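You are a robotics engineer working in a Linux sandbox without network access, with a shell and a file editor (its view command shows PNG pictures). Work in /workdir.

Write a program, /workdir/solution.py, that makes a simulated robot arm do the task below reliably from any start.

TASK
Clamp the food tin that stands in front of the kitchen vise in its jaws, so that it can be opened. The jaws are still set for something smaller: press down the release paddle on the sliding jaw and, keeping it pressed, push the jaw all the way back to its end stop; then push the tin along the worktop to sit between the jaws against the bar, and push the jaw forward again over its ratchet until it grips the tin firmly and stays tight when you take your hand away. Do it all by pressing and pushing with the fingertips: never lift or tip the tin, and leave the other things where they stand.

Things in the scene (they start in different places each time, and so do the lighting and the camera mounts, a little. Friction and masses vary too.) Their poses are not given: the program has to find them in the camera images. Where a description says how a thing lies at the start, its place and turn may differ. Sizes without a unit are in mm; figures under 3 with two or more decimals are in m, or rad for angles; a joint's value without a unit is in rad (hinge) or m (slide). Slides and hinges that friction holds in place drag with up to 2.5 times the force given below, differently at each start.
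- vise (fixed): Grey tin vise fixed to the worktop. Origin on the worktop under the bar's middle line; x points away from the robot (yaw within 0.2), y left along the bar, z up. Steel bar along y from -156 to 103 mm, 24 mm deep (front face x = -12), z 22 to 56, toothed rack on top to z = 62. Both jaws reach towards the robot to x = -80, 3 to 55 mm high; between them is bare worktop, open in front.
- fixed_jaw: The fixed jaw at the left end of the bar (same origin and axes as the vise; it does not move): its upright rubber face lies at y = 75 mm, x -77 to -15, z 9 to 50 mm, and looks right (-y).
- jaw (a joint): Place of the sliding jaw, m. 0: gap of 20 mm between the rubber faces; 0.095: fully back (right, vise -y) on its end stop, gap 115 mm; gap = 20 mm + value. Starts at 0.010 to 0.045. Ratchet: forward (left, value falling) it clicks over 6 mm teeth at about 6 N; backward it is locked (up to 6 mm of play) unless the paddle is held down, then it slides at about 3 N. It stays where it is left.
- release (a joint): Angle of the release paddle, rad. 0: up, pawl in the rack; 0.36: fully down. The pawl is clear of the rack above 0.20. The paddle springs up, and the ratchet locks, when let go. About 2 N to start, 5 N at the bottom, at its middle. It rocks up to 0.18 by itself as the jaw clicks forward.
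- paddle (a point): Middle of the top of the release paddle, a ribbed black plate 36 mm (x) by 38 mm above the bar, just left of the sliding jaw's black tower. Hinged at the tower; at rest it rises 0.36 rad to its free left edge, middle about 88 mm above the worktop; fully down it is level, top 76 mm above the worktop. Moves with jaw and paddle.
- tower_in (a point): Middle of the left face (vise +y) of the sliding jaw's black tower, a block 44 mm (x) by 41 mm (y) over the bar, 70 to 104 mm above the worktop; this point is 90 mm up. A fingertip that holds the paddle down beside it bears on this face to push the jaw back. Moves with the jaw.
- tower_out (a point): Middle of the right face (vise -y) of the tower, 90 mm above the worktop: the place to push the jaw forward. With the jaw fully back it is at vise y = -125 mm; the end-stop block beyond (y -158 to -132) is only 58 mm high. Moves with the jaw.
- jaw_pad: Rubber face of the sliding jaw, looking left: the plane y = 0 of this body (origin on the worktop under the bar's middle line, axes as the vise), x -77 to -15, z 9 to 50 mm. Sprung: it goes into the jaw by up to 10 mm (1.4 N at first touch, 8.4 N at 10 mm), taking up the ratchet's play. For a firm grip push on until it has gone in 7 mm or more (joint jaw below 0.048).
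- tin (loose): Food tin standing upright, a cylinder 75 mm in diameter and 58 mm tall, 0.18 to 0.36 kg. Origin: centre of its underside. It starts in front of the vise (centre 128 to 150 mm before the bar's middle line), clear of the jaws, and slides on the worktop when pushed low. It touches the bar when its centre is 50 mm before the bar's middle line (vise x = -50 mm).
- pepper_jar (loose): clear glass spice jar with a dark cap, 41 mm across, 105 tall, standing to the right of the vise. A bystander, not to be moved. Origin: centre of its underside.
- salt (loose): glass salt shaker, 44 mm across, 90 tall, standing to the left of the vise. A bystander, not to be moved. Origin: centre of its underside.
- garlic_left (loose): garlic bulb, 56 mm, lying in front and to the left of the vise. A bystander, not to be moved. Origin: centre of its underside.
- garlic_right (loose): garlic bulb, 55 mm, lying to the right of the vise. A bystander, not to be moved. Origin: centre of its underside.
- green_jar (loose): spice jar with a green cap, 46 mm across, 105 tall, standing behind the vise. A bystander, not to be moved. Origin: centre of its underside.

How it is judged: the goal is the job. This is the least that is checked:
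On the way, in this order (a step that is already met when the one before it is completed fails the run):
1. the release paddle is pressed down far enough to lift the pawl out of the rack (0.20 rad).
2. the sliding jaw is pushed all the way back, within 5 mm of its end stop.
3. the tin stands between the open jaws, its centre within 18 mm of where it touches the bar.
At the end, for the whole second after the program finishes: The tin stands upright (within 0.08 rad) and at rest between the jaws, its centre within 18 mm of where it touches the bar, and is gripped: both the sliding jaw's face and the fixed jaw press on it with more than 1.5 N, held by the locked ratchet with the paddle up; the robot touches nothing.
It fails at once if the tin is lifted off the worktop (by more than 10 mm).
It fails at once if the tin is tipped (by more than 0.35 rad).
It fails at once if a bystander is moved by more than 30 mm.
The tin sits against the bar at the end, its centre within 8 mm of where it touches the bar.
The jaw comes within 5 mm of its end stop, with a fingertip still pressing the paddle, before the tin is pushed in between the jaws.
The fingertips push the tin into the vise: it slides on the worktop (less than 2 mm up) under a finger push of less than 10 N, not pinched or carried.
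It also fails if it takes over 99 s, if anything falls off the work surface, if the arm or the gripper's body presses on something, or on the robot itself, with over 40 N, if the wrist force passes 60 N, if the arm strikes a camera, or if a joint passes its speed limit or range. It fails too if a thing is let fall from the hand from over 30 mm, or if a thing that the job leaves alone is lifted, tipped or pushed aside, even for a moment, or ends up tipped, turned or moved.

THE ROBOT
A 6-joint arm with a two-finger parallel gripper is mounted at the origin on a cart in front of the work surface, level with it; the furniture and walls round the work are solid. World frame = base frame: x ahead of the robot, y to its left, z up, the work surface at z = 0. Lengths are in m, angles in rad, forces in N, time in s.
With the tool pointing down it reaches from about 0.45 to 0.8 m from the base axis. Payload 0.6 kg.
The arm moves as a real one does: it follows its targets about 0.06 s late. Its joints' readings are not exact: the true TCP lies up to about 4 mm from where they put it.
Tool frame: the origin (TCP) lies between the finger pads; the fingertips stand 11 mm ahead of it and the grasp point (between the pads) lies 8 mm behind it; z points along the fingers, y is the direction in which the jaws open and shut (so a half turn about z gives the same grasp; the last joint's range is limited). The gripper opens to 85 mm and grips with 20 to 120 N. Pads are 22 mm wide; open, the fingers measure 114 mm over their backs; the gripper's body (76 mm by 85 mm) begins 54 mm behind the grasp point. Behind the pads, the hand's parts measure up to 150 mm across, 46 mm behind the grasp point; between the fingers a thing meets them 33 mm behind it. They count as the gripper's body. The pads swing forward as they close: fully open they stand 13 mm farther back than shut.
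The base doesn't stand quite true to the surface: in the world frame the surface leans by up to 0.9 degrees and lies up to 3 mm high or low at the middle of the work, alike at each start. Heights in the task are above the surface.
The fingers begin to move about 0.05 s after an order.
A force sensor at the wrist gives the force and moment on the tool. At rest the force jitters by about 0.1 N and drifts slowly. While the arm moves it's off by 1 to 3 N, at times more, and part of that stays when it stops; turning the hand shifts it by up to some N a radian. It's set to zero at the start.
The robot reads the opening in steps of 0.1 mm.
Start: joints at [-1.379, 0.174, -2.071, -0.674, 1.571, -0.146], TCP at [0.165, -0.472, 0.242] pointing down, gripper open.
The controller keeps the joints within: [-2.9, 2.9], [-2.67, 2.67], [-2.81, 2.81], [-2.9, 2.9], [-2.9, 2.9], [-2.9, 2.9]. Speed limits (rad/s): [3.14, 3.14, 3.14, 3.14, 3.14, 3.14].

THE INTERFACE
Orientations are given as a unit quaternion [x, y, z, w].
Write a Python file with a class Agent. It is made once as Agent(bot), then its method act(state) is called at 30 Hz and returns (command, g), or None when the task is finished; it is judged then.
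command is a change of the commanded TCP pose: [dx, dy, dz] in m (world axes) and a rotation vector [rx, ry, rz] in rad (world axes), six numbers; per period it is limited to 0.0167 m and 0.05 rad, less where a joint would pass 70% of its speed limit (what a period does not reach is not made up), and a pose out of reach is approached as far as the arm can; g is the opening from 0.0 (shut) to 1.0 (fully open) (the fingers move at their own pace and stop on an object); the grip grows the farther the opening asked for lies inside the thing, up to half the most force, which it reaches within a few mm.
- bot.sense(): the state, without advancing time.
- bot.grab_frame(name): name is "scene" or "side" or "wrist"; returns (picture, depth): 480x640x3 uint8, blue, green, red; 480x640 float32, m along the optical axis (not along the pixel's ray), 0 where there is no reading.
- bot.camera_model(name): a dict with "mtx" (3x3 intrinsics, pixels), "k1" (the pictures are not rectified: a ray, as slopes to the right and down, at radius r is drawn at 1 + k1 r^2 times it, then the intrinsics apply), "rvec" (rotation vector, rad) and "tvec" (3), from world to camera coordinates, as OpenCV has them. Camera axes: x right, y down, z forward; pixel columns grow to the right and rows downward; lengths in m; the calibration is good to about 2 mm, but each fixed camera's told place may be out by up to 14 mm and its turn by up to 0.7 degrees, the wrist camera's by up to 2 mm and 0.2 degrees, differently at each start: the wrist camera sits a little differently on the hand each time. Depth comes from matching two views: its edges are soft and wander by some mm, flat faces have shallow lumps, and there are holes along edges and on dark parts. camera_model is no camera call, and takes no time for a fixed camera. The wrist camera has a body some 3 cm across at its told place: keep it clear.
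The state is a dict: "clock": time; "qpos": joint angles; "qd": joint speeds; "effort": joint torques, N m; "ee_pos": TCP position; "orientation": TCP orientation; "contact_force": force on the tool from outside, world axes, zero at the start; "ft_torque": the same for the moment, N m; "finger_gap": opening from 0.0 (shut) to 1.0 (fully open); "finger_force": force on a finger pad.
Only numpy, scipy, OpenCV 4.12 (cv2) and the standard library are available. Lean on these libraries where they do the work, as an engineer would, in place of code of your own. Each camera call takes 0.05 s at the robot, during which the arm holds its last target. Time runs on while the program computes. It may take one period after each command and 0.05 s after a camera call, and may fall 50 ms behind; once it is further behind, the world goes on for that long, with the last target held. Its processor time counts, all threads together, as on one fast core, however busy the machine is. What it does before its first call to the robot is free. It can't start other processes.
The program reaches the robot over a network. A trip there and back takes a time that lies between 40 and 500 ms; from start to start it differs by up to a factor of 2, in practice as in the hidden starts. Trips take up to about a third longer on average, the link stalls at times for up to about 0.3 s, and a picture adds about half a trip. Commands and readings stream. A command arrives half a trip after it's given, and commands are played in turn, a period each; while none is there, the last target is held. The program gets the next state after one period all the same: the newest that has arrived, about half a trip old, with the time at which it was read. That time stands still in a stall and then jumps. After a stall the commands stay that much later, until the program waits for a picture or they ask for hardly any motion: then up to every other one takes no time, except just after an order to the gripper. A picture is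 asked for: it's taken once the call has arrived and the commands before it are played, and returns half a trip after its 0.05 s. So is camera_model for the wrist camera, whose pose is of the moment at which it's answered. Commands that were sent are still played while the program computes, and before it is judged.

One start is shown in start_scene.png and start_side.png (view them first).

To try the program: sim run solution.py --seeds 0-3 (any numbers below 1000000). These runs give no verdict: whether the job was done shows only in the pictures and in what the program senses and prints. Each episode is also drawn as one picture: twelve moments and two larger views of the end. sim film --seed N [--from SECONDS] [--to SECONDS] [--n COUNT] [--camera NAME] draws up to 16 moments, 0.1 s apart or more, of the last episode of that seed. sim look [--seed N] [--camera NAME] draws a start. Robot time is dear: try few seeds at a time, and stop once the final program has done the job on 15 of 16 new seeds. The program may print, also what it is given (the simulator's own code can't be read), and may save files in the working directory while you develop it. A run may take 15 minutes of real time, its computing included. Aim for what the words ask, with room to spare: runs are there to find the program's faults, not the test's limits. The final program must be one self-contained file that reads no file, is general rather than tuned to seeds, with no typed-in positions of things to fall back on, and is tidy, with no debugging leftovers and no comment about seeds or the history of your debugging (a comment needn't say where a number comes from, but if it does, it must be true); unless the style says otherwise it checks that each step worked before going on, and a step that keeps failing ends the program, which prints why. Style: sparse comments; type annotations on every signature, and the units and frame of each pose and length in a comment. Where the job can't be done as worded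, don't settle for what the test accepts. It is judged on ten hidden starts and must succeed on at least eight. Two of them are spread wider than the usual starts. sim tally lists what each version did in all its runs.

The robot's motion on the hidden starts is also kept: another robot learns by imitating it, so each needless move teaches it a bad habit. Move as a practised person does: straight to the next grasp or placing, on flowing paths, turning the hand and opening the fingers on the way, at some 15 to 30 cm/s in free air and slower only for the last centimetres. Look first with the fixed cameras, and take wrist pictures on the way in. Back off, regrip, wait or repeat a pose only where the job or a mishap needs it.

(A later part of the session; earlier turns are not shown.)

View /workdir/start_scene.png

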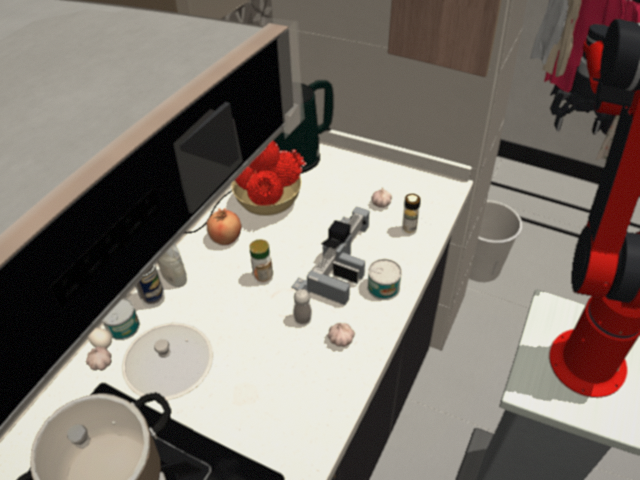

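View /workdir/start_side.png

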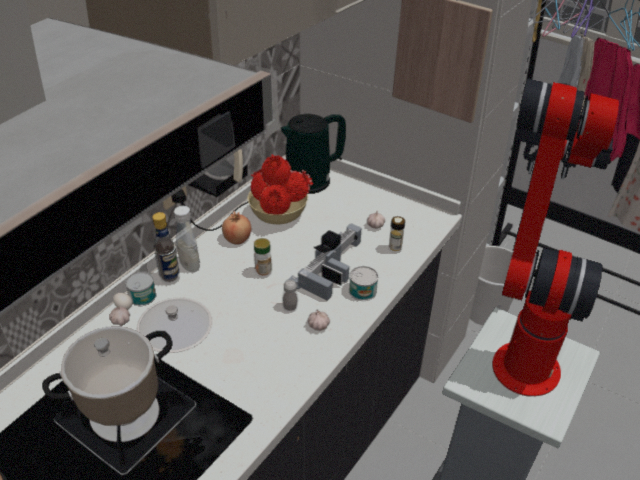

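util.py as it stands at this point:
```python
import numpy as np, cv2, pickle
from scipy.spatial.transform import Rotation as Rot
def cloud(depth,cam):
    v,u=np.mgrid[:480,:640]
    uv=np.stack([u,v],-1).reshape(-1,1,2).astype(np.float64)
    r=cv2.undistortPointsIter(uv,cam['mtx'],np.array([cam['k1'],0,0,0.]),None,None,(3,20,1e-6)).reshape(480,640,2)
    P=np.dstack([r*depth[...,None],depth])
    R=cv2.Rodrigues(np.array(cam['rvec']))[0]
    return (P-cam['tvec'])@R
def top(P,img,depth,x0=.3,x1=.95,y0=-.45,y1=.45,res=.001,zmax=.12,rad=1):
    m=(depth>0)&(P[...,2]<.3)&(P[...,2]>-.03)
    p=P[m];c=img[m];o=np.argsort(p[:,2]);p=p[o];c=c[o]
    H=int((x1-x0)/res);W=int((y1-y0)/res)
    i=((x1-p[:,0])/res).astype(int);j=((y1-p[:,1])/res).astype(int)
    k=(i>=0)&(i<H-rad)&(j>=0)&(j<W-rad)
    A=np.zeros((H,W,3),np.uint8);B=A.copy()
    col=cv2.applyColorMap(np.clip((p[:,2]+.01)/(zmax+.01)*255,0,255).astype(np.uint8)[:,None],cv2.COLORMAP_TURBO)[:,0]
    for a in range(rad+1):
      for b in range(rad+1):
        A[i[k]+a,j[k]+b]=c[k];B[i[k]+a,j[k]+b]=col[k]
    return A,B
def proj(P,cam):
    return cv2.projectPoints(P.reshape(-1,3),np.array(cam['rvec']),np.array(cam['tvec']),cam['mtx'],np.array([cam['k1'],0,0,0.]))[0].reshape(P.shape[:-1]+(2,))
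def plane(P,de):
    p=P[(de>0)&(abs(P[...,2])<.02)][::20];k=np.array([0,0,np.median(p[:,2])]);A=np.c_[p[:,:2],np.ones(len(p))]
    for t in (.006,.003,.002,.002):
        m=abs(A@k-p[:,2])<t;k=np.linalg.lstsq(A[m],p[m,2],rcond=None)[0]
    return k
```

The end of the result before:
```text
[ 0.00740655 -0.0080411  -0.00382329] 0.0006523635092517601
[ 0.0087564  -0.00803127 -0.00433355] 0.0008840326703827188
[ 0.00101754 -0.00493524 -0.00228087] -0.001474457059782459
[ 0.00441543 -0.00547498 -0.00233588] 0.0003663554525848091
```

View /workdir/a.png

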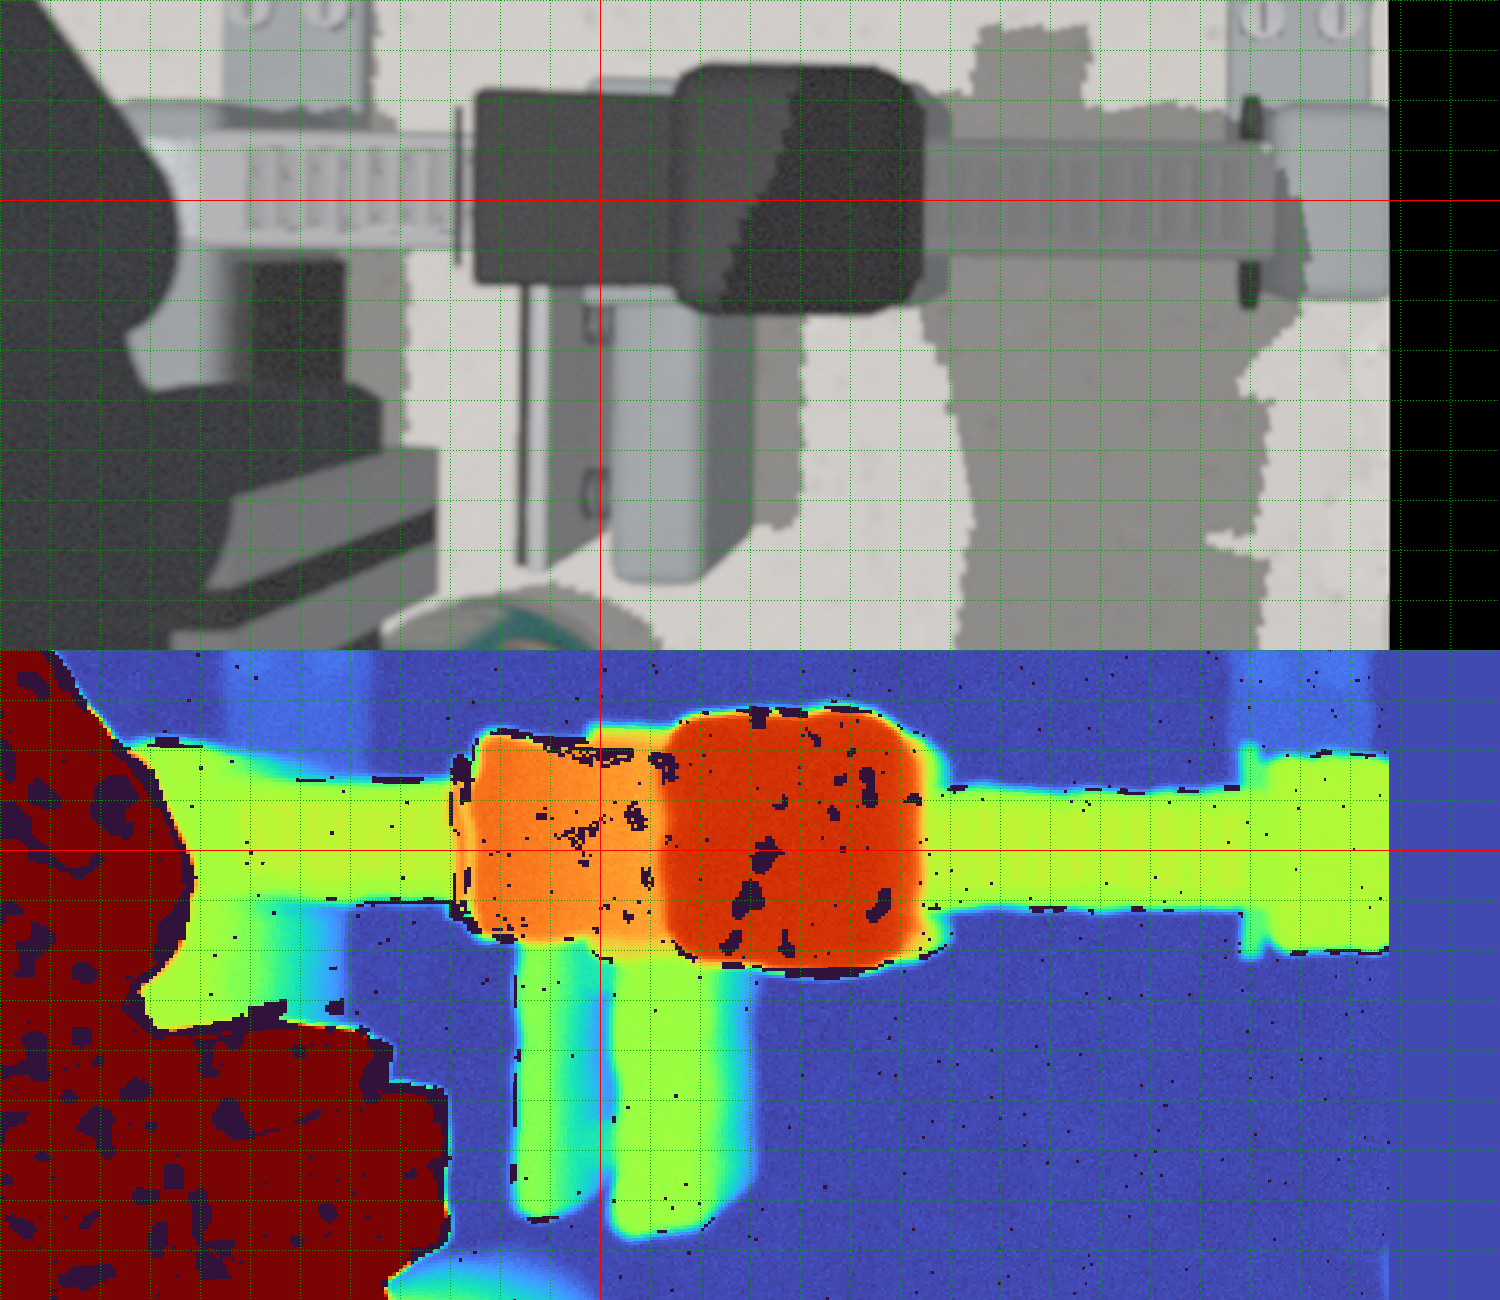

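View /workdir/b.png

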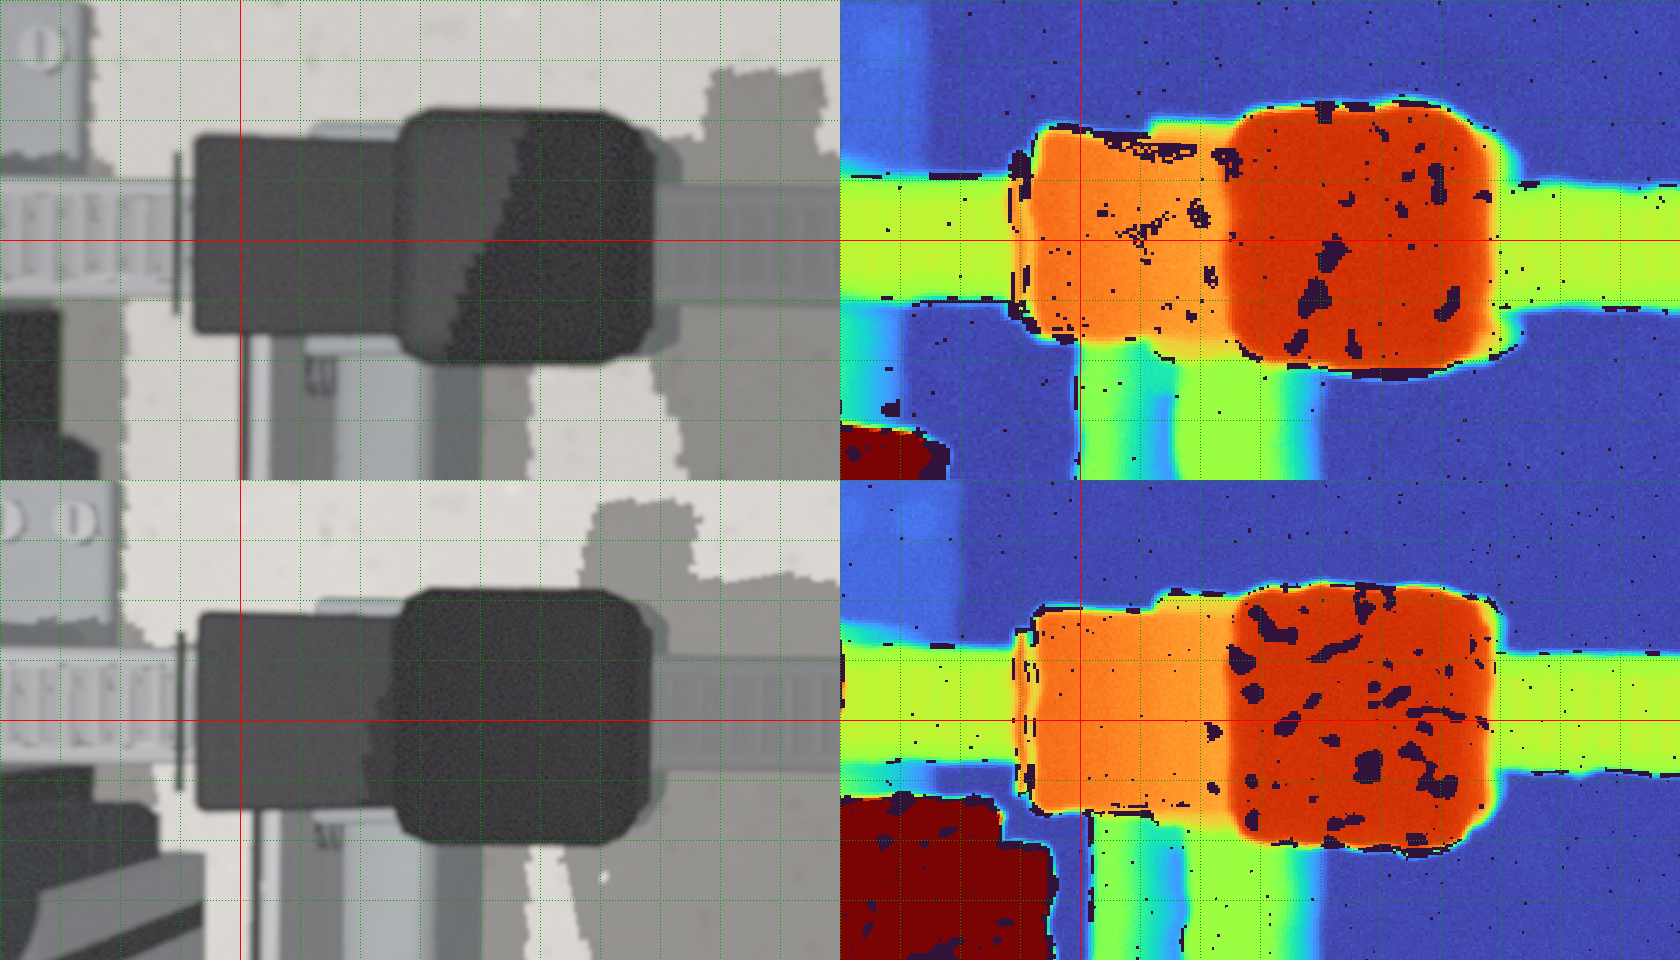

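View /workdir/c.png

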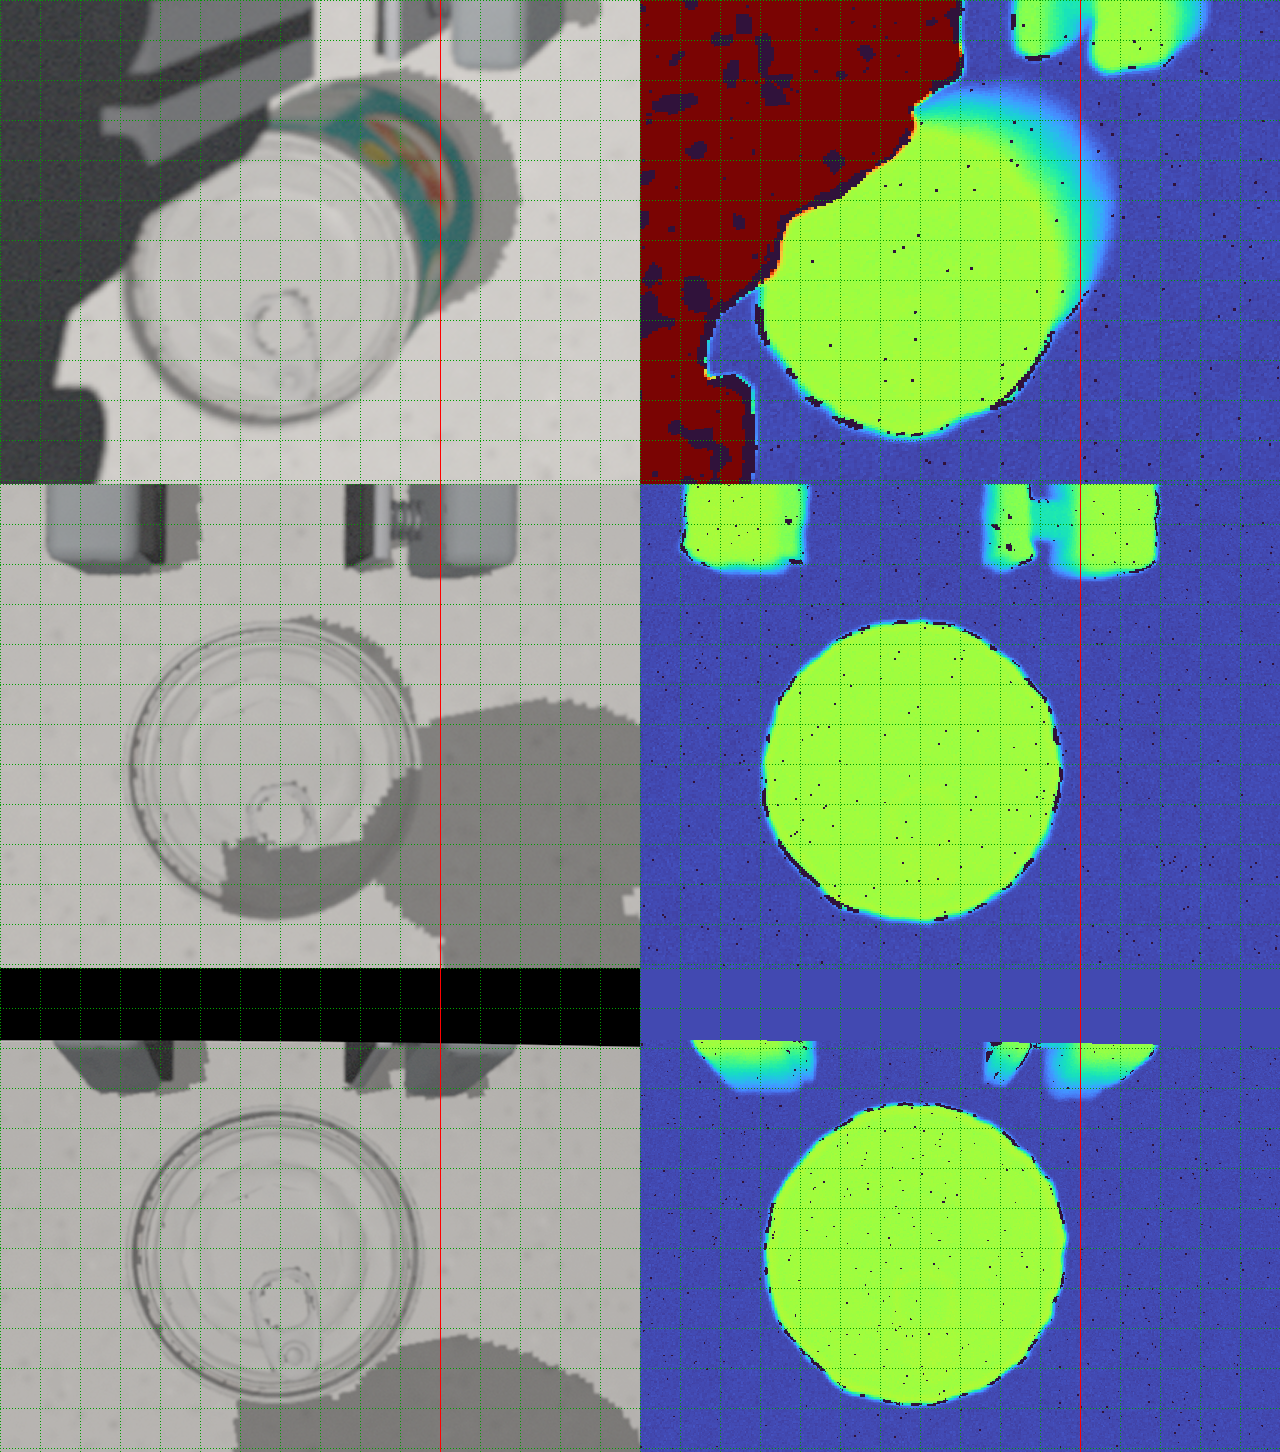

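```bash
cd /workdir; cat > solution.py <<'E'
"""Clamp the food tin in the kitchen vise by pressing and pushing with the shut fingertips.

Lengths are in m, angles in rad, forces in N, times in s. Frames: world (robot base); tool (at
the TCP); vise (on the worktop under the bar's middle line, x away from the robot, y left, z up).
"""
from dataclasses import dataclass
from typing import Any, Callable, Generator, NamedTuple, Optional, Sequence

import cv2
import numpy as np
from scipy.ndimage import convolve1d
from scipy.optimize import least_squares
from scipy.spatial.transform import Rotation

Command = tuple[np.ndarray, float]
Steps = Generator[Command, None, Any]

RATE = 30.0  # Hz
TRIES = 3
SHUT = 0.0

# Hand; m, tool frame.
TIP_AHEAD = 0.011  # fingertips along z
PAD_HALF = 0.011  # pads' flat sides at +-x; all pushing is done with these
DOWN = Rotation.from_rotvec([np.pi, 0.0, 0.0])  # tool x ahead, tool z down

# Vise and tin; m, vise frame. "Jaw" is the slide's value, 0 to JAW_OPEN.
JAW_OPEN = 0.095
JAW_TIGHT = 0.045  # sprung face fully in
JAW_FIRM = 0.048
TOWER_IN_Y, TOWER_OUT_Y = 0.011, -0.030  # at jaw 0
TOWER_TOP = 0.104
PADDLE_DOWN_Z = 0.076
JAW_TIPS_X = -0.080
FIXED_FACE_Y, OPEN_FACE_Y = 0.075, -0.040
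TIN_RADIUS, TIN_TOP = 0.0375, 0.058
TIN_SEATED_X = -0.012 - TIN_RADIUS

# Outline model; m, vise frame at jaw 0. Columns: x from, x to, y from, y to, z from, z to,
# corner radius, 1 if the part slides with the jaw.
PARTS = np.array([
    [-0.012, 0.012, -0.156, 0.103, 0.022, 0.056, 0.000, 0],  # bar
    [-0.019, 0.019, -0.158, -0.132, 0.000, 0.056, 0.003, 0],  # end stop
    [-0.080, 0.018, 0.078, 0.102, 0.003, 0.053, 0.003, 0],  # fixed jaw
    [-0.077, -0.015, 0.075, 0.080, 0.009, 0.050, 0.000, 0],  # its rubber face
    [-0.077, -0.015, 0.048, 0.055, 0.009, 0.050, 0.000, 1],  # sprung face
    [-0.080, 0.000, 0.017, 0.037, 0.003, 0.053, 0.003, 1],  # sliding jaw
    [-0.021, 0.021, -0.028, 0.037, 0.015, 0.068, 0.003, 1],  # carriage
    [-0.022, 0.022, -0.030, 0.011, 0.070, 0.099, 0.008, 1],  # tower
    [-0.018, 0.018, 0.011, 0.049, 0.085, 0.092, 0.000, 1],  # paddle
])
OUTLINE_Z = 0.029  # m above the worktop: soft depth edges are truest at half height
CELL = 0.004  # m, of the coarse height maps
REACH = ((0.32, 0.96), (-0.48, 0.48))  # m, world x and y ranges searched

# Motion; speeds in m/s, heights in m above the worktop.
FAST = 0.28
TURN_RATE = 1.25  # rad/s
BLEND = np.hanning(13)[1:-1] / np.hanning(13).sum()  # rounds a path's corners over 0.4 s
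CLEAR_Z = 0.130
TIN_PUSH_Z = 0.024
TIN_PUSH_TILT = 0.10  # rad: the fingertips lead, so that they meet the tin low
TOWER_PUSH_Z = 0.084
BUMP_FORCE = 30.0  # N


class Failure(Exception):
    """The job cannot go on; the text says why."""


@dataclass
class Frame:
    """A pose in its parent frame (the world unless said otherwise); origin in m."""
    rot: Rotation
    origin: np.ndarray

    def outer(self, points: Any) -> np.ndarray:
        return np.asarray(points) @ self.rot.as_matrix().T + self.origin

    def inner(self, points: Any) -> np.ndarray:
        return (np.asarray(points) - self.origin) @ self.rot.as_matrix()

    def moved(self, x: float, y: float, yaw: float) -> "Frame":
        """Shifted (m) and turned (rad) in its own xy plane."""
        return Frame(self.rot * Rotation.from_rotvec([0.0, 0.0, yaw]), self.outer([x, y, 0.0]))


@dataclass
class Layout:
    vise: Frame  # in the world
    jaw: float  # m
    tin: np.ndarray  # centre (x, y); m, vise frame


class Leg(NamedTuple):
    tip: np.ndarray  # where the fingertips go; m, world frame
    rot: Rotation  # tool orientation there, world frame
    speed: float  # m/s


def pixel_rays(model: dict) -> np.ndarray:
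    """Each pixel's ray in the camera frame, scaled to z = 1."""
    pixels = np.mgrid[:480, :640][::-1].reshape(2, -1).T.astype(np.float32)
    slopes = cv2.undistortPoints(pixels[:, None], model["mtx"], np.array([model["k1"], 0, 0, 0]))
    return np.dstack([slopes.reshape(480, 640, 2), np.ones((480, 640), np.float32)])


def camera_frame(model: dict) -> Frame:
    rot = Rotation.from_rotvec(np.ravel(model["rvec"])).inv()
    return Frame(rot, -rot.apply(np.ravel(model["tvec"])))


def fit_worktop(points: np.ndarray) -> Frame:
    """The worktop's plane, near the world's origin, from points (m, world frame)."""
    near = points[(np.abs(points[:, 2]) < 0.04) & (points[:, 0] > REACH[0][0])][::10]
    if len(near) < 200:
        raise Failure("the worktop is not in view")
    terms = np.c_[near[:, :2], np.ones(len(near))]
    plane = np.array([0.0, 0.0, np.median(near[:, 2])])
    for band in (0.012, 0.006, 0.003, 0.002):
        on = np.abs(terms @ plane - near[:, 2]) < band
        plane = np.linalg.lstsq(terms[on], near[on, 2], rcond=None)[0]
    return Frame(Rotation.from_rotvec([plane[1], -plane[0], 0.0]), np.array([0.0, 0.0, plane[2]]))


def part_distances(xy: np.ndarray, jaw: float) -> np.ndarray:
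    """Signed distances (m) of points xy[..., part, :] (vise frame) from the parts' footprints."""
    low, high, radius = PARTS[:, [0, 2]], PARTS[:, [1, 3]], PARTS[:, 6]
    centre = (low + high) / 2 - np.outer(PARTS[:, 7], [0.0, jaw])
    out = np.abs(xy - centre) - (high - low) / 2 + radius[:, None]
    dx, dy = out[..., 0], out[..., 1]
    outside = np.sqrt(np.maximum(dx, 0) ** 2 + np.maximum(dy, 0) ** 2)
    return outside + np.minimum(np.maximum(dx, dy), 0) - radius


def vise_templates() -> list[tuple[float, float, np.ndarray]]:
    """(yaw, jaw, top view centred on the vise: 1 on it, -0.6 on the worktop round it)."""
    grid = np.mgrid[-32:33, -48:49].transpose(1, 2, 0) * CELL
    templates = []
    for yaw in np.linspace(-0.35, 0.35, 11):
        xy = grid @ Rotation.from_rotvec([0.0, 0.0, yaw]).as_matrix()[:2, :2]
        for jaw in (0.008, 0.021, 0.034, 0.047):
            away = part_distances(xy[:, :, None], jaw).min(axis=2)
            view = (away < 0.001) - 0.6 * ((away > 0.003) & (away < 0.016))
            templates.append((yaw, jaw, view.astype(np.float32)))
    return templates


def top_view(points: np.ndarray, area: Sequence, top: float) -> np.ndarray:
    """Cells of an (x, y) area (m): 1 where a thing no taller than top is, -1 if not, 0 unseen."""
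    points = points[np.abs(points[:, 2] - 0.06) < 0.09]
    shape = [round((high - low) / CELL) for low, high in area]
    cells = np.floor((points[:, :2] - [area[0][0], area[1][0]]) / CELL).astype(int)
    keep = ((cells >= 0) & (cells < shape)).all(axis=1)
    index = np.ravel_multi_index(cells[keep].T, shape)
    votes = np.where((points[keep, 2] > OUTLINE_Z) & (points[keep, 2] < top), 1.0, -1.0)
    return np.sign(np.bincount(index, votes, shape[0] * shape[1])).reshape(shape).astype(np.float32)


def best_match(view: np.ndarray, area: Sequence, template: np.ndarray) -> tuple[float, np.ndarray]:
    """Score (1 is perfect) and centre (m, the area's frame) of the template's best place."""
    scores = cv2.filter2D(view, -1, template, borderType=cv2.BORDER_CONSTANT)
    cell = np.array(np.unravel_index(scores.argmax(), scores.shape))
    return scores.max() / np.abs(template).sum(), (cell + 0.5) * CELL + [area[0][0], area[1][0]]


def find_vise(points: np.ndarray, templates: list, area: Sequence) -> tuple[float, Frame, float]:
    """Score, rough vise frame and rough jaw value (m) from points (m, world frame)."""
    worktop = fit_worktop(points)
    view = top_view(worktop.inner(points), area, TOWER_TOP + 0.012)
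    matches = [(*best_match(view, area, image), yaw, jaw) for yaw, jaw, image in templates]
    score, centre, yaw, jaw = max(matches, key=lambda match: match[0])
    return score, worktop.moved(centre[0], centre[1], yaw), jaw


def find_tin(points: np.ndarray) -> np.ndarray:
    """Rough centre of the tin from points; m, vise frame."""
    area = ((-0.26, 0.0), (-0.12, 0.16))
    disc = np.hypot(*np.mgrid[-10:11, -10:11]) * CELL < TIN_RADIUS
    score, centre = best_match(top_view(points, area, TIN_TOP + 0.01), area, disc.astype(np.float32))
    if score < 0.3:
        raise Failure("no tin is to be seen at the vise")
    return centre


def outline_rays(rays: np.ndarray, height: np.ndarray) -> np.ndarray:
    """The rays along which the height picture (m, NaN where unknown) crosses OUTLINE_Z."""
    found = []
    for a, b in ((np.s_[:-1], np.s_[1:]), (np.s_[:, :-1], np.s_[:, 1:])):
        here, there = height[a] - OUTLINE_Z, height[b] - OUTLINE_Z
        cross = here * there < 0
        share = (here[cross] / (here[cross] - there[cross]))[:, None]
        found.append(rays[a][cross] * (1 - share) + rays[b][cross] * share)
    return np.vstack(found)


def fit_layout(eye: np.ndarray, rays: np.ndarray, guess: Layout) -> Layout:
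    """Fit the vise's and tin's outlines to rays from the eye (m), both in the guess's vise frame."""
    slopes = rays[:, :2] / rays[:, 2:]
    part_z = np.array([np.maximum(PARTS[:, 4], OUTLINE_Z), PARTS[:, 5]])
    tin_z = np.linspace(OUTLINE_Z, TIN_TOP, 5)

    def misses(values: np.ndarray, slopes: np.ndarray, jaw_free: bool = True) -> np.ndarray:
        x, y, yaw, jaw, *tin = values
        turn = np.array([[np.cos(yaw), -np.sin(yaw)], [np.sin(yaw), np.cos(yaw)]])
        start, along = (eye[:2] - [x, y]) @ turn, slopes @ turn
        on_parts = start + along[:, None, None] * (part_z - eye[2])[..., None]
        on_tin = start + along[:, None] * (tin_z - eye[2])[:, None]
        return np.minimum(part_distances(on_parts, jaw).min(axis=(1, 2)),
                          np.linalg.norm(on_tin - tin, axis=2).min(axis=1) - TIN_RADIUS)

    values = np.r_[0.0, 0.0, 0.0, guess.jaw, guess.tin]
    for gate, scale, count in ((0.012, 0.003, 300), (0.004, 0.001, 800)):
        near = slopes[np.abs(misses(values, slopes)) < gate]
        if len(near) < 300:
            raise Failure("the vise's outline is not where it should be")
        near = near[::max(1, len(near) // count)]
        values = least_squares(misses, values, args=(near,), loss="soft_l1", f_scale=scale,
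                               x_scale=[1, 1, 10, 1, 1, 1], ftol=1e-3, max_nfev=10).x
    return Layout(guess.vise.moved(*values[:3]), values[3], values[4:])
E
cat > t.py <<'E'
from util import *
import solution as S, time, sys
from solution import *
np.set_printoptions(precision=4,suppress=True,linewidth=170)
T=vise_templates()
for f in ('p0','p1','p2','q1'):
    d=pickle.load(open(f'data/{f}.pkl','rb'))
    for n in ('scene','side'):
        (im,de),cam=d[n];t=time.time()
        pts=camera_frame(cam).outer((pixel_rays(cam)*de[...,None])[de>0])
        sc,v,j=find_vise(pts,T,REACH);t=time.time()-t
        print(f,n,round(sc,2),v.origin,v.rot.as_rotvec(),j,find_tin(v.inner(pts)),round(t,3))
def draw(im,cam,L):
    im=cv2.resize((255*(im/255.)**.7).astype(np.uint8),None,fx=2,fy=2)
    def poly(P,c): cv2.polylines(im,[((proj(L.vise.outer(P),cam)*2+.5)*16).astype(np.int32)],True,c,1,cv2.LINE_AA,4)
    for p in PARTS:
        y=-L.jaw*p[7]
        poly(np.array([[p[0],p[2]+y,p[5]],[p[1],p[2]+y,p[5]],[p[1],p[3]+y,p[5]],[p[0],p[3]+y,p[5]]]),(0,0,255))
    a=np.linspace(0,6.283,60);poly(np.c_[L.tin[0]+.0375*np.cos(a),L.tin[1]+.0375*np.sin(a),a*0+.058],(0,0,255))
    return im
ims=[]
for i in (0,1):
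    (im,de),cam=d['pics'][i][:2];rays=pixel_rays(cam);C=camera_frame(cam);t=time.time()
    ok=(de>0).astype(np.float32);w=cv2.blur(ok,(5,5));de=np.where(de>0,de,np.where(w>.3,cv2.blur(de,(5,5))/np.maximum(w,.01),0))
    bad=cv2.dilate(((de>0)&(de<.17)).astype(np.uint8),np.ones((15,15),np.uint8))>0
    good=(de>0)&~bad
    P=C.outer(rays*de[...,None]);sc,v,j=find_vise(P[good],T,REACH);Q=v.inner(P);tin=find_tin(Q[good]);print(sc,v.origin,j,tin,time.time()-t)
    r=outline_rays(rays,np.where(good,Q[...,2],np.nan))
    L=fit_layout(v.inner(C.origin),(v.rot.inv()*C.rot).apply(r),Layout(v,j,tin));print(len(r),L.vise.origin,L.vise.rot.as_rotvec(),L.jaw,L.tin,time.time()-t)
    I=draw(im,cam,L)
    for u in proj(C.outer(r),cam): I[min(959,int(u[1]*2+1)),min(1279,int(u[0]*2+1))]=(0,255,0)
    ims.append(I[:,350:])
cv2.imwrite('a.png',np.hstack(ims))
E
OMP_NUM_THREADS=1 python3 t.py
```

View /workdir/a.png

```text
p0 scene 0.55 [ 0.678  0.054 -0.021] [-0.0008 -0.0048 -0.07  ] 0.034 [-0.134  0.01 ] 0.128
p0 side 0.41 [ 0.7059  0.054  -0.0154] [ 0.0016 -0.0135 -0.07  ] 0.034 [-0.134  0.01 ] 0.116
p1 scene 0.54 [ 0.682  -0.034  -0.0132] [-0.0041 -0.0033  0.07  ] 0.008 [-0.142  0.034] 0.116
p1 side 0.41 [ 0.67   -0.058  -0.0127] [-0.0057 -0.0044  0.    ] 0.008 [-0.142  0.034] 0.112
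p2 scene 0.49 [ 0.61   -0.098  -0.0085] [-0.0022  0.0047 -0.21  ] 0.034 [-0.134  0.046] 0.125
p2 side 0.36 [ 0.618  -0.09   -0.0255] [-0.0015  0.0016 -0.21  ] 0.021 [-0.13   0.042] 0.115
q1 scene 0.49 [ 0.61   -0.098  -0.0085] [-0.0022  0.0047 -0.21  ] 0.034 [-0.134  0.046] 0.116
q1 side 0.36 [ 0.618  -0.09   -0.0255] [-0.0015  0.0016 -0.21  ] 0.021 [-0.13   0.042] 0.111
0.7020763 [ 0.626  -0.09    0.0015] 0.034 [-0.146  0.046] 0.13629674911499023
2952 [ 0.6238 -0.0911  0.0015] [-0.0074 -0.0082 -0.205 ] 0.03647081179109345 [-0.1323  0.0434] 0.1841137409210205
0.5652737 [ 0.626  -0.078   0.0018] 0.047 [-0.134  0.03 ] 0.12243127822875977
2727 [ 0.6246 -0.0886  0.0018] [-0.0073 -0.0096 -0.2047] 0.039152628738988976 [-0.1323  0.0406] 0.16150450706481934
```

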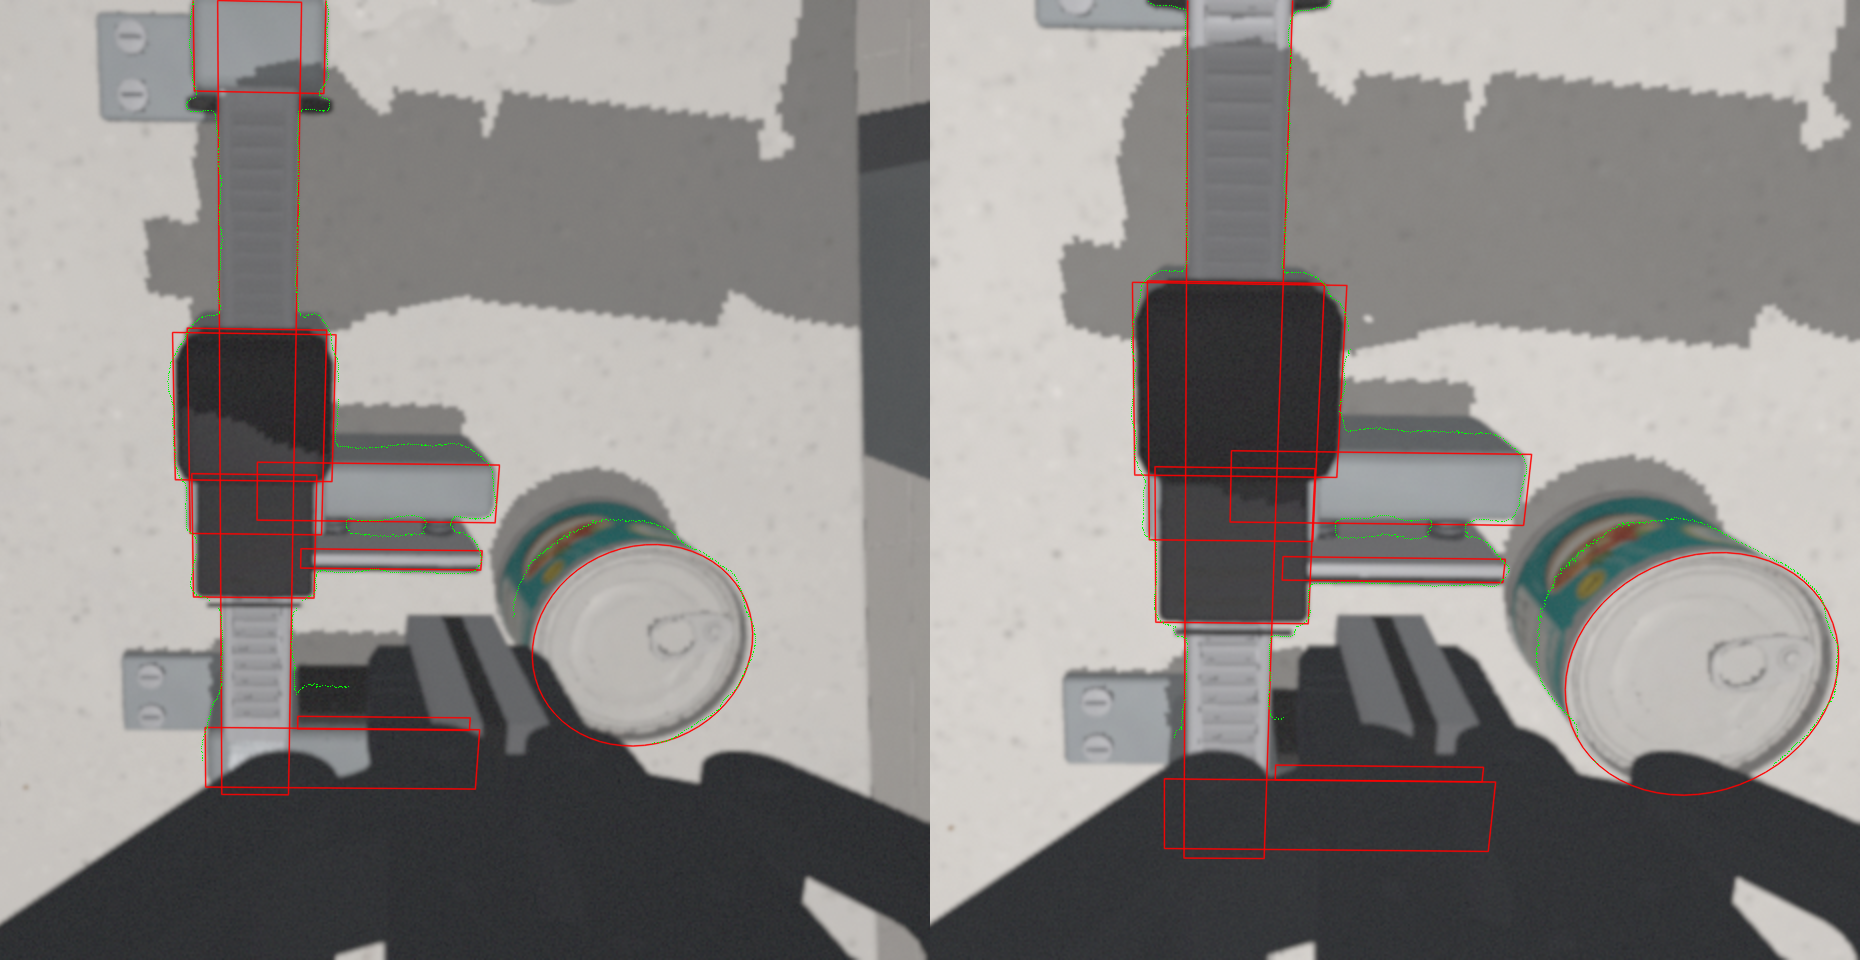

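```bash
cd /workdir; python3 - <<'E'
s=open('solution.py').read()
s=s.replace("""    [-0.080, 0.018, 0.078""","""    [-0.022, 0.022, -0.130, -0.126, 0.037, 0.041, 0.001, 0],  # its cross pin
    [-0.080, 0.018, 0.078""").replace("[-0.021, 0.021, -0.028, 0.037","[-0.021, 0.021, -0.032, 0.037").replace(", jaw_free: bool = True","")
s=s.replace("SHUT = 0.0","OPEN, SHUT = 1.0, 0.0")
s=s.replace('''@dataclass
class Frame:''','''class Mishap(Exception):
    """A step did not work and may be tried again; the text says why."""


@dataclass
class Frame:''')
s+='''

def fill_holes(depth: np.ndarray) -> np.ndarray:
    known = cv2.blur((depth > 0).astype(np.float32), (5, 5))
    mean = cv2.blur(depth, (5, 5)) / np.maximum(known, 1e-3)
    return np.where(depth > 0, depth, mean * (known > 0.3))


def mount_error(points: np.ndarray, gap: float) -> float:
    """How far along tool x the camera misplaces the pads' sides; all in m, tool frame."""
    x, y, z = points.T
    side = x[(np.abs(x - PAD_HALF) < 0.004) & (np.abs(np.abs(y) - gap / 2 - 0.004) < 0.002)
             & (np.abs(z + 0.016) < 0.007)]
    return float(np.median(side)) - PAD_HALF if len(side) > 100 else 0.0


def hand(vise: Frame, heading: float, tilt: float = 0.0) -> Rotation:
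    """Tool orientation (world): x at the heading in the vise frame, tips tilted that way; rad."""
    return vise.rot * Rotation.from_euler("ZY", [heading, -tilt]) * DOWN


def plan_push(tin: np.ndarray) -> tuple[np.ndarray, np.ndarray]:
    """Where to seat the tin (m) and the unit direction to there; vise frame.

    The place is as near the fixed jaw as leaves the tin a clear straight way past both jaws.
    """
    ys = np.linspace(FIXED_FACE_Y - TIN_RADIUS, OPEN_FACE_Y + TIN_RADIUS, 41)
    goals = np.c_[np.full_like(ys, TIN_SEATED_X), ys]
    ways = tin + (goals - tin) * np.linspace(0, 1, 40)[:, None, None]
    ahead = np.maximum(JAW_TIPS_X - ways[..., 0], 0)
    beside = np.minimum(FIXED_FACE_Y - ways[..., 1], ways[..., 1] - OPEN_FACE_Y)
    room = np.hypot(ahead, beside).min(axis=0) - TIN_RADIUS
    if room.max() < 0.001:
        raise Failure("the tin has no straight way in between the jaws")
    goal = goals[np.argmax(room >= min(0.009, room.max()))]
    return goal, (goal - tin) / np.linalg.norm(goal - tin)


class Agent:
    def __init__(self, bot: Any) -> None:
        self.templates = vise_templates()
        self.bot = bot
        self.state = bot.sense()
        self.target = self.tool()  # commanded TCP pose; m, world frame
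        self.grip = OPEN
        self.tare = np.zeros(3)  # N, world axes
        self.steps = self.run()

    def act(self, state: dict) -> Optional[Command]:
        self.state = state
        try:
            return next(self.steps, None)
        except Failure as why:
            print(f"Stopped: {why}.")
            return None

    # Sensing

    def tool(self) -> Frame:
        return Frame(Rotation.from_quat(self.state["orientation"]), np.array(self.state["ee_pos"]))

    def tip(self, vise: Frame) -> np.ndarray:
        """Measured fingertip position; m, vise frame."""
        return vise.inner(self.tool().outer([0.0, 0.0, TIP_AHEAD]))

    def force(self, vise: Frame) -> np.ndarray:
        """Force on the hand; N, vise axes."""
        return vise.rot.apply(self.state["contact_force"] - self.tare, inverse=True)

    def look_round(self) -> Layout:
        for name in ("scene", "side"):
            _, depth = self.bot.grab_frame(name)
            model = self.bot.camera_model(name)
            points = camera_frame(model).outer((pixel_rays(model) * depth[..., None])[depth > 0])
            score, vise, jaw = find_vise(points, self.templates, REACH)
            if score > 0.3:
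                return Layout(vise, jaw, find_tin(vise.inner(points)))
        raise Failure("the fixed cameras show no vise")

    def mount_camera(self) -> None:
        """Learn the wrist camera's pose in the tool frame while the arm stands still."""
        model = self.bot.camera_model("wrist")
        self.state = self.bot.sense()
        camera, tool = camera_frame(model), self.tool()
        self.mount = Frame(tool.rot.inv() * camera.rot, tool.inner(camera.origin))
        self.rays = pixel_rays(model) @ self.mount.rot.as_matrix().T  # tool axes

    def survey(self, last: Layout, rough: bool = False) -> Steps:
        """Measure the layout in a wrist picture; rough: the vise may be some cm from last's."""
        yield from self.hold(0.15)
        depth = fill_holes(self.bot.grab_frame("wrist")[1])
        self.state = self.bot.sense()
        tool = self.tool()
        self.tare = np.array(self.state["contact_force"])
        seen = self.mount.origin + self.rays * depth[..., None]
        own = (depth > 0) & (seen[..., 2] < TIP_AHEAD + 0.015)
        shift = [mount_error(seen[own], 0.085 * self.state["finger_gap"]), 0.0, 0.0]
        good = (depth > 0) & (cv2.dilate(own.astype(np.uint8), np.ones((15, 15), np.uint8)) == 0)
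        world = tool.outer(seen - shift)
        points = world[::2, ::2][good[::2, ::2]]
        if rough:
            area = [(middle - 0.2, middle + 0.2) for middle in last.vise.origin[:2]]
            score, vise, _ = find_vise(points, self.templates, area)
            if score < 0.3:
                raise Failure("the wrist camera shows no vise")
        else:
            worktop = fit_worktop(points)
            yaw = (worktop.rot.inv() * last.vise.rot).as_rotvec()[2]
            vise = worktop.moved(*worktop.inner(last.vise.origin)[:2], yaw)
        height = np.where(good, vise.inner(world)[..., 2], np.nan)
        rays = (vise.rot.inv() * tool.rot).apply(outline_rays(self.rays, height))
        points = vise.inner(points)
        guess = Layout(vise, find_jaw(points), find_tin(points))
        layout = fit_layout(vise.inner(tool.outer(self.mount.origin - shift)), rays, guess)
        self.state = self.bot.sense()
        self.target = self.tool()
        return layout

    # Moving

    def hold(self, seconds: float) -> Steps:
        for _ in range(round(seconds * RATE)):
            yield np.zeros(6), self.grip

    def follow(self, legs: Sequence[Leg], until: Optional[Callable[[], bool]] = None) -> Steps:
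        """Lead the fingertips along the legs in one flowing move; True if `until` ended it."""
        start = self.target
        knots = np.array([np.r_[start.outer([0.0, 0.0, TIP_AHEAD]), np.zeros(3)]]
                         + [np.r_[leg.tip, (leg.rot * start.rot.inv()).as_rotvec()] for leg in legs])
        spans = np.linalg.norm(np.diff(knots, axis=0).reshape(-1, 2, 3), axis=2)
        spans /= [[leg.speed, TURN_RATE] for leg in legs]
        times = np.r_[0.0, np.cumsum(spans.max(axis=1) + 1e-6)]
        margin = len(BLEND) // 2
        ticks = np.arange(1 - margin, np.ceil(times[-1] * RATE) + margin + 1) / RATE
        path = convolve1d(np.array([np.interp(ticks, times, k) for k in knots.T]), BLEND, mode="nearest")
        for pose in path.T:
            if until is not None and until():
                return True
            if np.linalg.norm(self.state["contact_force"] - self.tare) > BUMP_FORCE:
                raise Mishap("the hand met something hard")
            rot = Rotation.from_rotvec(pose[3:]) * start.rot
            old, self.target = self.target, Frame(rot, pose[:3] - rot.apply([0.0, 0.0, TIP_AHEAD]))
            yield np.r_[self.target.origin - old.origin, (rot * old.rot.inv()).as_rotvec()], self.grip
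        return False

    def lift(self, vise: Frame, away: Sequence[float], height: float) -> list[Leg]:
        """Legs that ease off a contact by `away` (m, vise frame) and rise to the height (m)."""
        free, rot = self.tip(vise) + away, self.tool().rot
        return [Leg(vise.outer(free), rot, 0.06), Leg(vise.outer([*free[:2], height]), rot, 0.2)]

    # The job

    def run(self) -> Steps:
        self.mount_camera()
        layout = self.look_round()
        yield from self.follow([self.over_vise(layout.vise)])
        first = layout = yield from self.survey(layout, rough=True)
        self.grip = SHUT
        rail = yield from self.open_jaw(layout)
        yield from self.follow([*self.lift(layout.vise, [0.0, 0.001, 0.012], 0.115), self.over_tin(layout)])
        layout = yield from self.survey(layout)
        yield from self.seat_tin(layout)
        yield from self.close_jaw(rail, JAW_OPEN)
        layout = yield from self.survey(first)

    def over_vise(self, vise: Frame) -> Leg:
        return Leg(vise.outer([-0.025, -0.035, 0.205]), hand(vise, -np.pi / 2), FAST)

    def over_tin(self, layout: Layout) -> Leg:
        goal, way = plan_push(layout.tin)
        rot = hand(layout.vise, np.arctan2(way[1], way[0]), TIN_PUSH_TILT)
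        return Leg(layout.vise.outer([*(goal - 0.068 * way), 0.17]), rot, FAST)

    def open_jaw(self, layout: Layout) -> Steps:
        """Press the paddle and push the jaw to its end stop; returns the vise frame as felt."""
        vise = layout.vise

        def leg(y: float, z: float, speed: float) -> Leg:  # m, vise frame
            return Leg(vise.outer([0.0, y, z]), hand(vise, -np.pi / 2), speed)

        y = TOWER_IN_Y - layout.jaw + PAD_HALF + 0.004
        press = [leg(y + 0.003, 0.118, 0.18), leg(y, 0.092, 0.09), leg(y, PADDLE_DOWN_Z + 0.003, 0.035),
                 leg(y, PADDLE_DOWN_Z - 0.008, 0.006)]
        down = yield from self.follow(press, lambda: self.force(vise)[2] > 7.0)
        z = self.tip(vise)[2]
        if not down or z > PADDLE_DOWN_Z + 0.004:
            raise Mishap("the paddle did not go down to its stop")
        z += 0.0003
        end = TOWER_IN_Y - JAW_OPEN + PAD_HALF
        slide = [leg(y - 0.003, z, 0.02), leg(end + 0.010, z, 0.07), leg(end + 0.003, z, 0.025),
                 leg(end - 0.008, z, 0.005)]
        stopped = yield from self.follow(slide, lambda: self.force(vise)[1] > 13.0)
        short = self.tip(vise)[1] - end
        if not stopped or short > 0.004:
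            raise Mishap("the jaw did not reach its end stop")
        return vise.moved(0.0, short, 0.0)

    def seat_tin(self, layout: Layout) -> Steps:
        """Push the tin straight in until it is felt to touch the bar."""
        vise = layout.vise
        goal, way = plan_push(layout.tin)
        rot = hand(vise, np.arctan2(way[1], way[0]), TIN_PUSH_TILT)
        end = goal - (TIN_RADIUS + PAD_HALF) * way  # m, vise frame
        length = np.linalg.norm(goal - layout.tin)
        drag: list[float] = []

        def leg(short: float, z: float, speed: float) -> Leg:  # m before the end and above the worktop
            return Leg(vise.outer([*(end - short * way), z]), rot, speed)

        def short() -> float:
            return float((end - self.tip(vise)[:2]) @ way)

        def blocked() -> bool:
            push = -self.force(vise)[:2] @ way
            if 0.003 < short() < 0.03 and self.tip(vise)[2] < TIN_TOP:
                drag.append(push)
            return push > (np.median(drag) + 1.5 if drag and short() < 0.003 else 7.0)

        z = TIN_PUSH_Z
        legs = [leg(length + 0.014, 0.085, 0.22), leg(length + 0.012, z, 0.14), leg(length - 0.003, z, 0.035),
                leg(0.012, z, 0.06), leg(0.004, z, 0.02), leg(0.0015, z, 0.005), leg(-0.005, z, 0.001)]
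        touched = yield from self.follow(legs, blocked)
        if not touched or short() > 0.004:
            raise Mishap("the tin did not reach the bar")

    def close_jaw(self, vise: Frame, jaw: float) -> Steps:
        """Push the jaw from its value `jaw` (m) forward until the sprung face is fully in."""

        def leg(value: float, z: float, speed: float, x: float = 0.0) -> Leg:  # m, vise frame
            return Leg(vise.outer([x, TOWER_OUT_Y - value - PAD_HALF, z]), hand(vise, -np.pi / 2), speed)

        z = TOWER_PUSH_Z
        legs = [*self.lift(vise, [-0.010, 0.0, 0.004], 0.09), leg(jaw + 0.014, CLEAR_Z, FAST, -0.008),
                leg(jaw + 0.010, z, 0.12), leg(0.058, z, 0.05), leg(JAW_FIRM, z, 0.02), leg(JAW_TIGHT - 0.001, z, 0.005)]
        yield from self.follow(legs, lambda: self.force(vise)[1] < -24.0)
        yield from self.hold(0.5)
        yield from self.follow([*self.lift(vise, [0.0, -0.010, 0.002], CLEAR_Z), self.over_vise(vise)])
'''
s=s.replace('''def outline_rays(''','''def find_jaw(points: np.ndarray) -> float:
    """Rough jaw value (m) from the tower's or paddle's top among points (m, vise frame)."""
    x, y, z = points.T
    tower = y[(np.abs(x) < 0.015) & (np.abs(z - TOWER_TOP) < 0.005) & (y > -0.135) & (y < 0.02)]
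    if len(tower) < 30:
        raise Failure("the sliding jaw's tower is not in view")
    return (TOWER_IN_Y + TOWER_OUT_Y - np.percentile(tower, [5, 95]).sum()) / 2


def outline_rays(''').replace("the tower's or paddle's top","the tower's top")
open('solution.py','w').write(s)
E
cat > devtail.py <<'E'

import pickle, os, traceback, time as _time
_Base=Agent
class _Bot:
    def __init__(s,b,d): s.b=b;s.d=d
    def sense(s): return s.b.sense()
    def camera_model(s,n):
        m=s.b.camera_model(n);s.d['models'][n]=m;return m
    def grab_frame(s,n):
        f=s.b.grab_frame(n);s.d['pics'].append((n,f,s.b.sense()));return f
_me=mount_error
def mount_error(p,g):
    e=_me(p,g);print('  mount err %.2f'%(e*1000));return e
class Agent(_Base):
    def __init__(s,bot):
        s.d={'log':[],'pics':[],'models':{},'lay':[]};s.phase='go'
        super().__init__(_Bot(bot,s.d))
    def note(s,n,L):
        s.d['lay'].append((L.vise.origin,L.vise.rot.as_quat(),L.jaw,L.tin))
        print('%s t=%.1f'%(n,s.state['clock']),(L.vise.origin*1000).round(1),L.vise.rot.as_rotvec().round(4),'jaw %.1f'%(L.jaw*1000),'tin',(L.tin*1000).round(1))
    def look_round(s):
        L=super().look_round();s.note('fixed',L);return L
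    def survey(s,*a,**k):
        L=yield from super().survey(*a,**k);s.note('wrist',L);return L
    def _w(s,n,g):
        s.phase=n
        r=yield from g
        s.phase='go';return r
    def open_jaw(s,*a): return s._w('open',super().open_jaw(*a))
    def seat_tin(s,*a): return s._w('seat',super().seat_tin(*a))
    def close_jaw(s,*a): return s._w('close',super().close_jaw(*a))
    def act(s,st):
        try: r=super().act(st)
        except Exception: traceback.print_exc();print(traceback.format_exc());r=None
        s.d['log'].append((st,s.target.outer([0,0,TIP_AHEAD]),s.phase,len(s.d['lay'])))
        if r is None:
            key='%d'%(abs(s.d['models']['scene']['tvec'][0])*1e5)
            print('key',key);pickle.dump(s.d,open('data/r%s.pkl'%key,'wb'))
        return r
E
cat > go.sh <<'E'
cat solution.py devtail.py > dev.py; sim run dev.py --seeds $1
E
cat > tr.py <<'E'
from util import *
import sys
np.set_printoptions(precision=1,suppress=True,linewidth=170,floatmode='fixed')
d=pickle.load(open('data/r%s.pkl'%sys.argv[1],'rb'));step=int(sys.argv[3]) if len(sys.argv)>3 else 2
f0=None
for st,p,ph,n in d['log'][::step]:
    if ph in sys.argv[2].split(','):
        o,q,j,t=d['lay'][1 if ph!='seat' else n-1];V=Rot.from_quat(q).inv()
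        if f0 is None or ph!=lp: f0=st['contact_force'];lp=ph
        tip=st['ee_pos']+Rot.from_quat(st['orientation']).apply([0,0,.011])
        print(ph,'%.2f'%st['clock'],V.apply(p-o)*1000,V.apply(tip-o)*1000,V.apply(st['contact_force']-f0),'%.2f'%st['finger_gap'])
E
sh go.sh 0
```

```text
seed 0: ran (14.59 s, 0.31 s of it while the program computed)
  peaks (forces smoothed over 0.04 s; joint_speed as a share of its limit): {'wrist_N': 20.56, 'joint_speed': 0.34}
  printed:
    fixed t=0.2 [606.  -98.   -8.5] [-0.0024  0.0053 -0.21  ] jaw 34.0 tin [-130.   46.]
      mount err 0.06
    wrist t=4.0 [625.1 -92.3   3.3] [-0.0083 -0.0114 -0.2025] jaw 35.6 tin [-132.2   44. ]
      mount err 0.03
    Stopped: the sliding jaw's tower is not in view.
    key 51904
seed 0 drawn, picture: /workdir/pics/film_6_0.png
1 run
```

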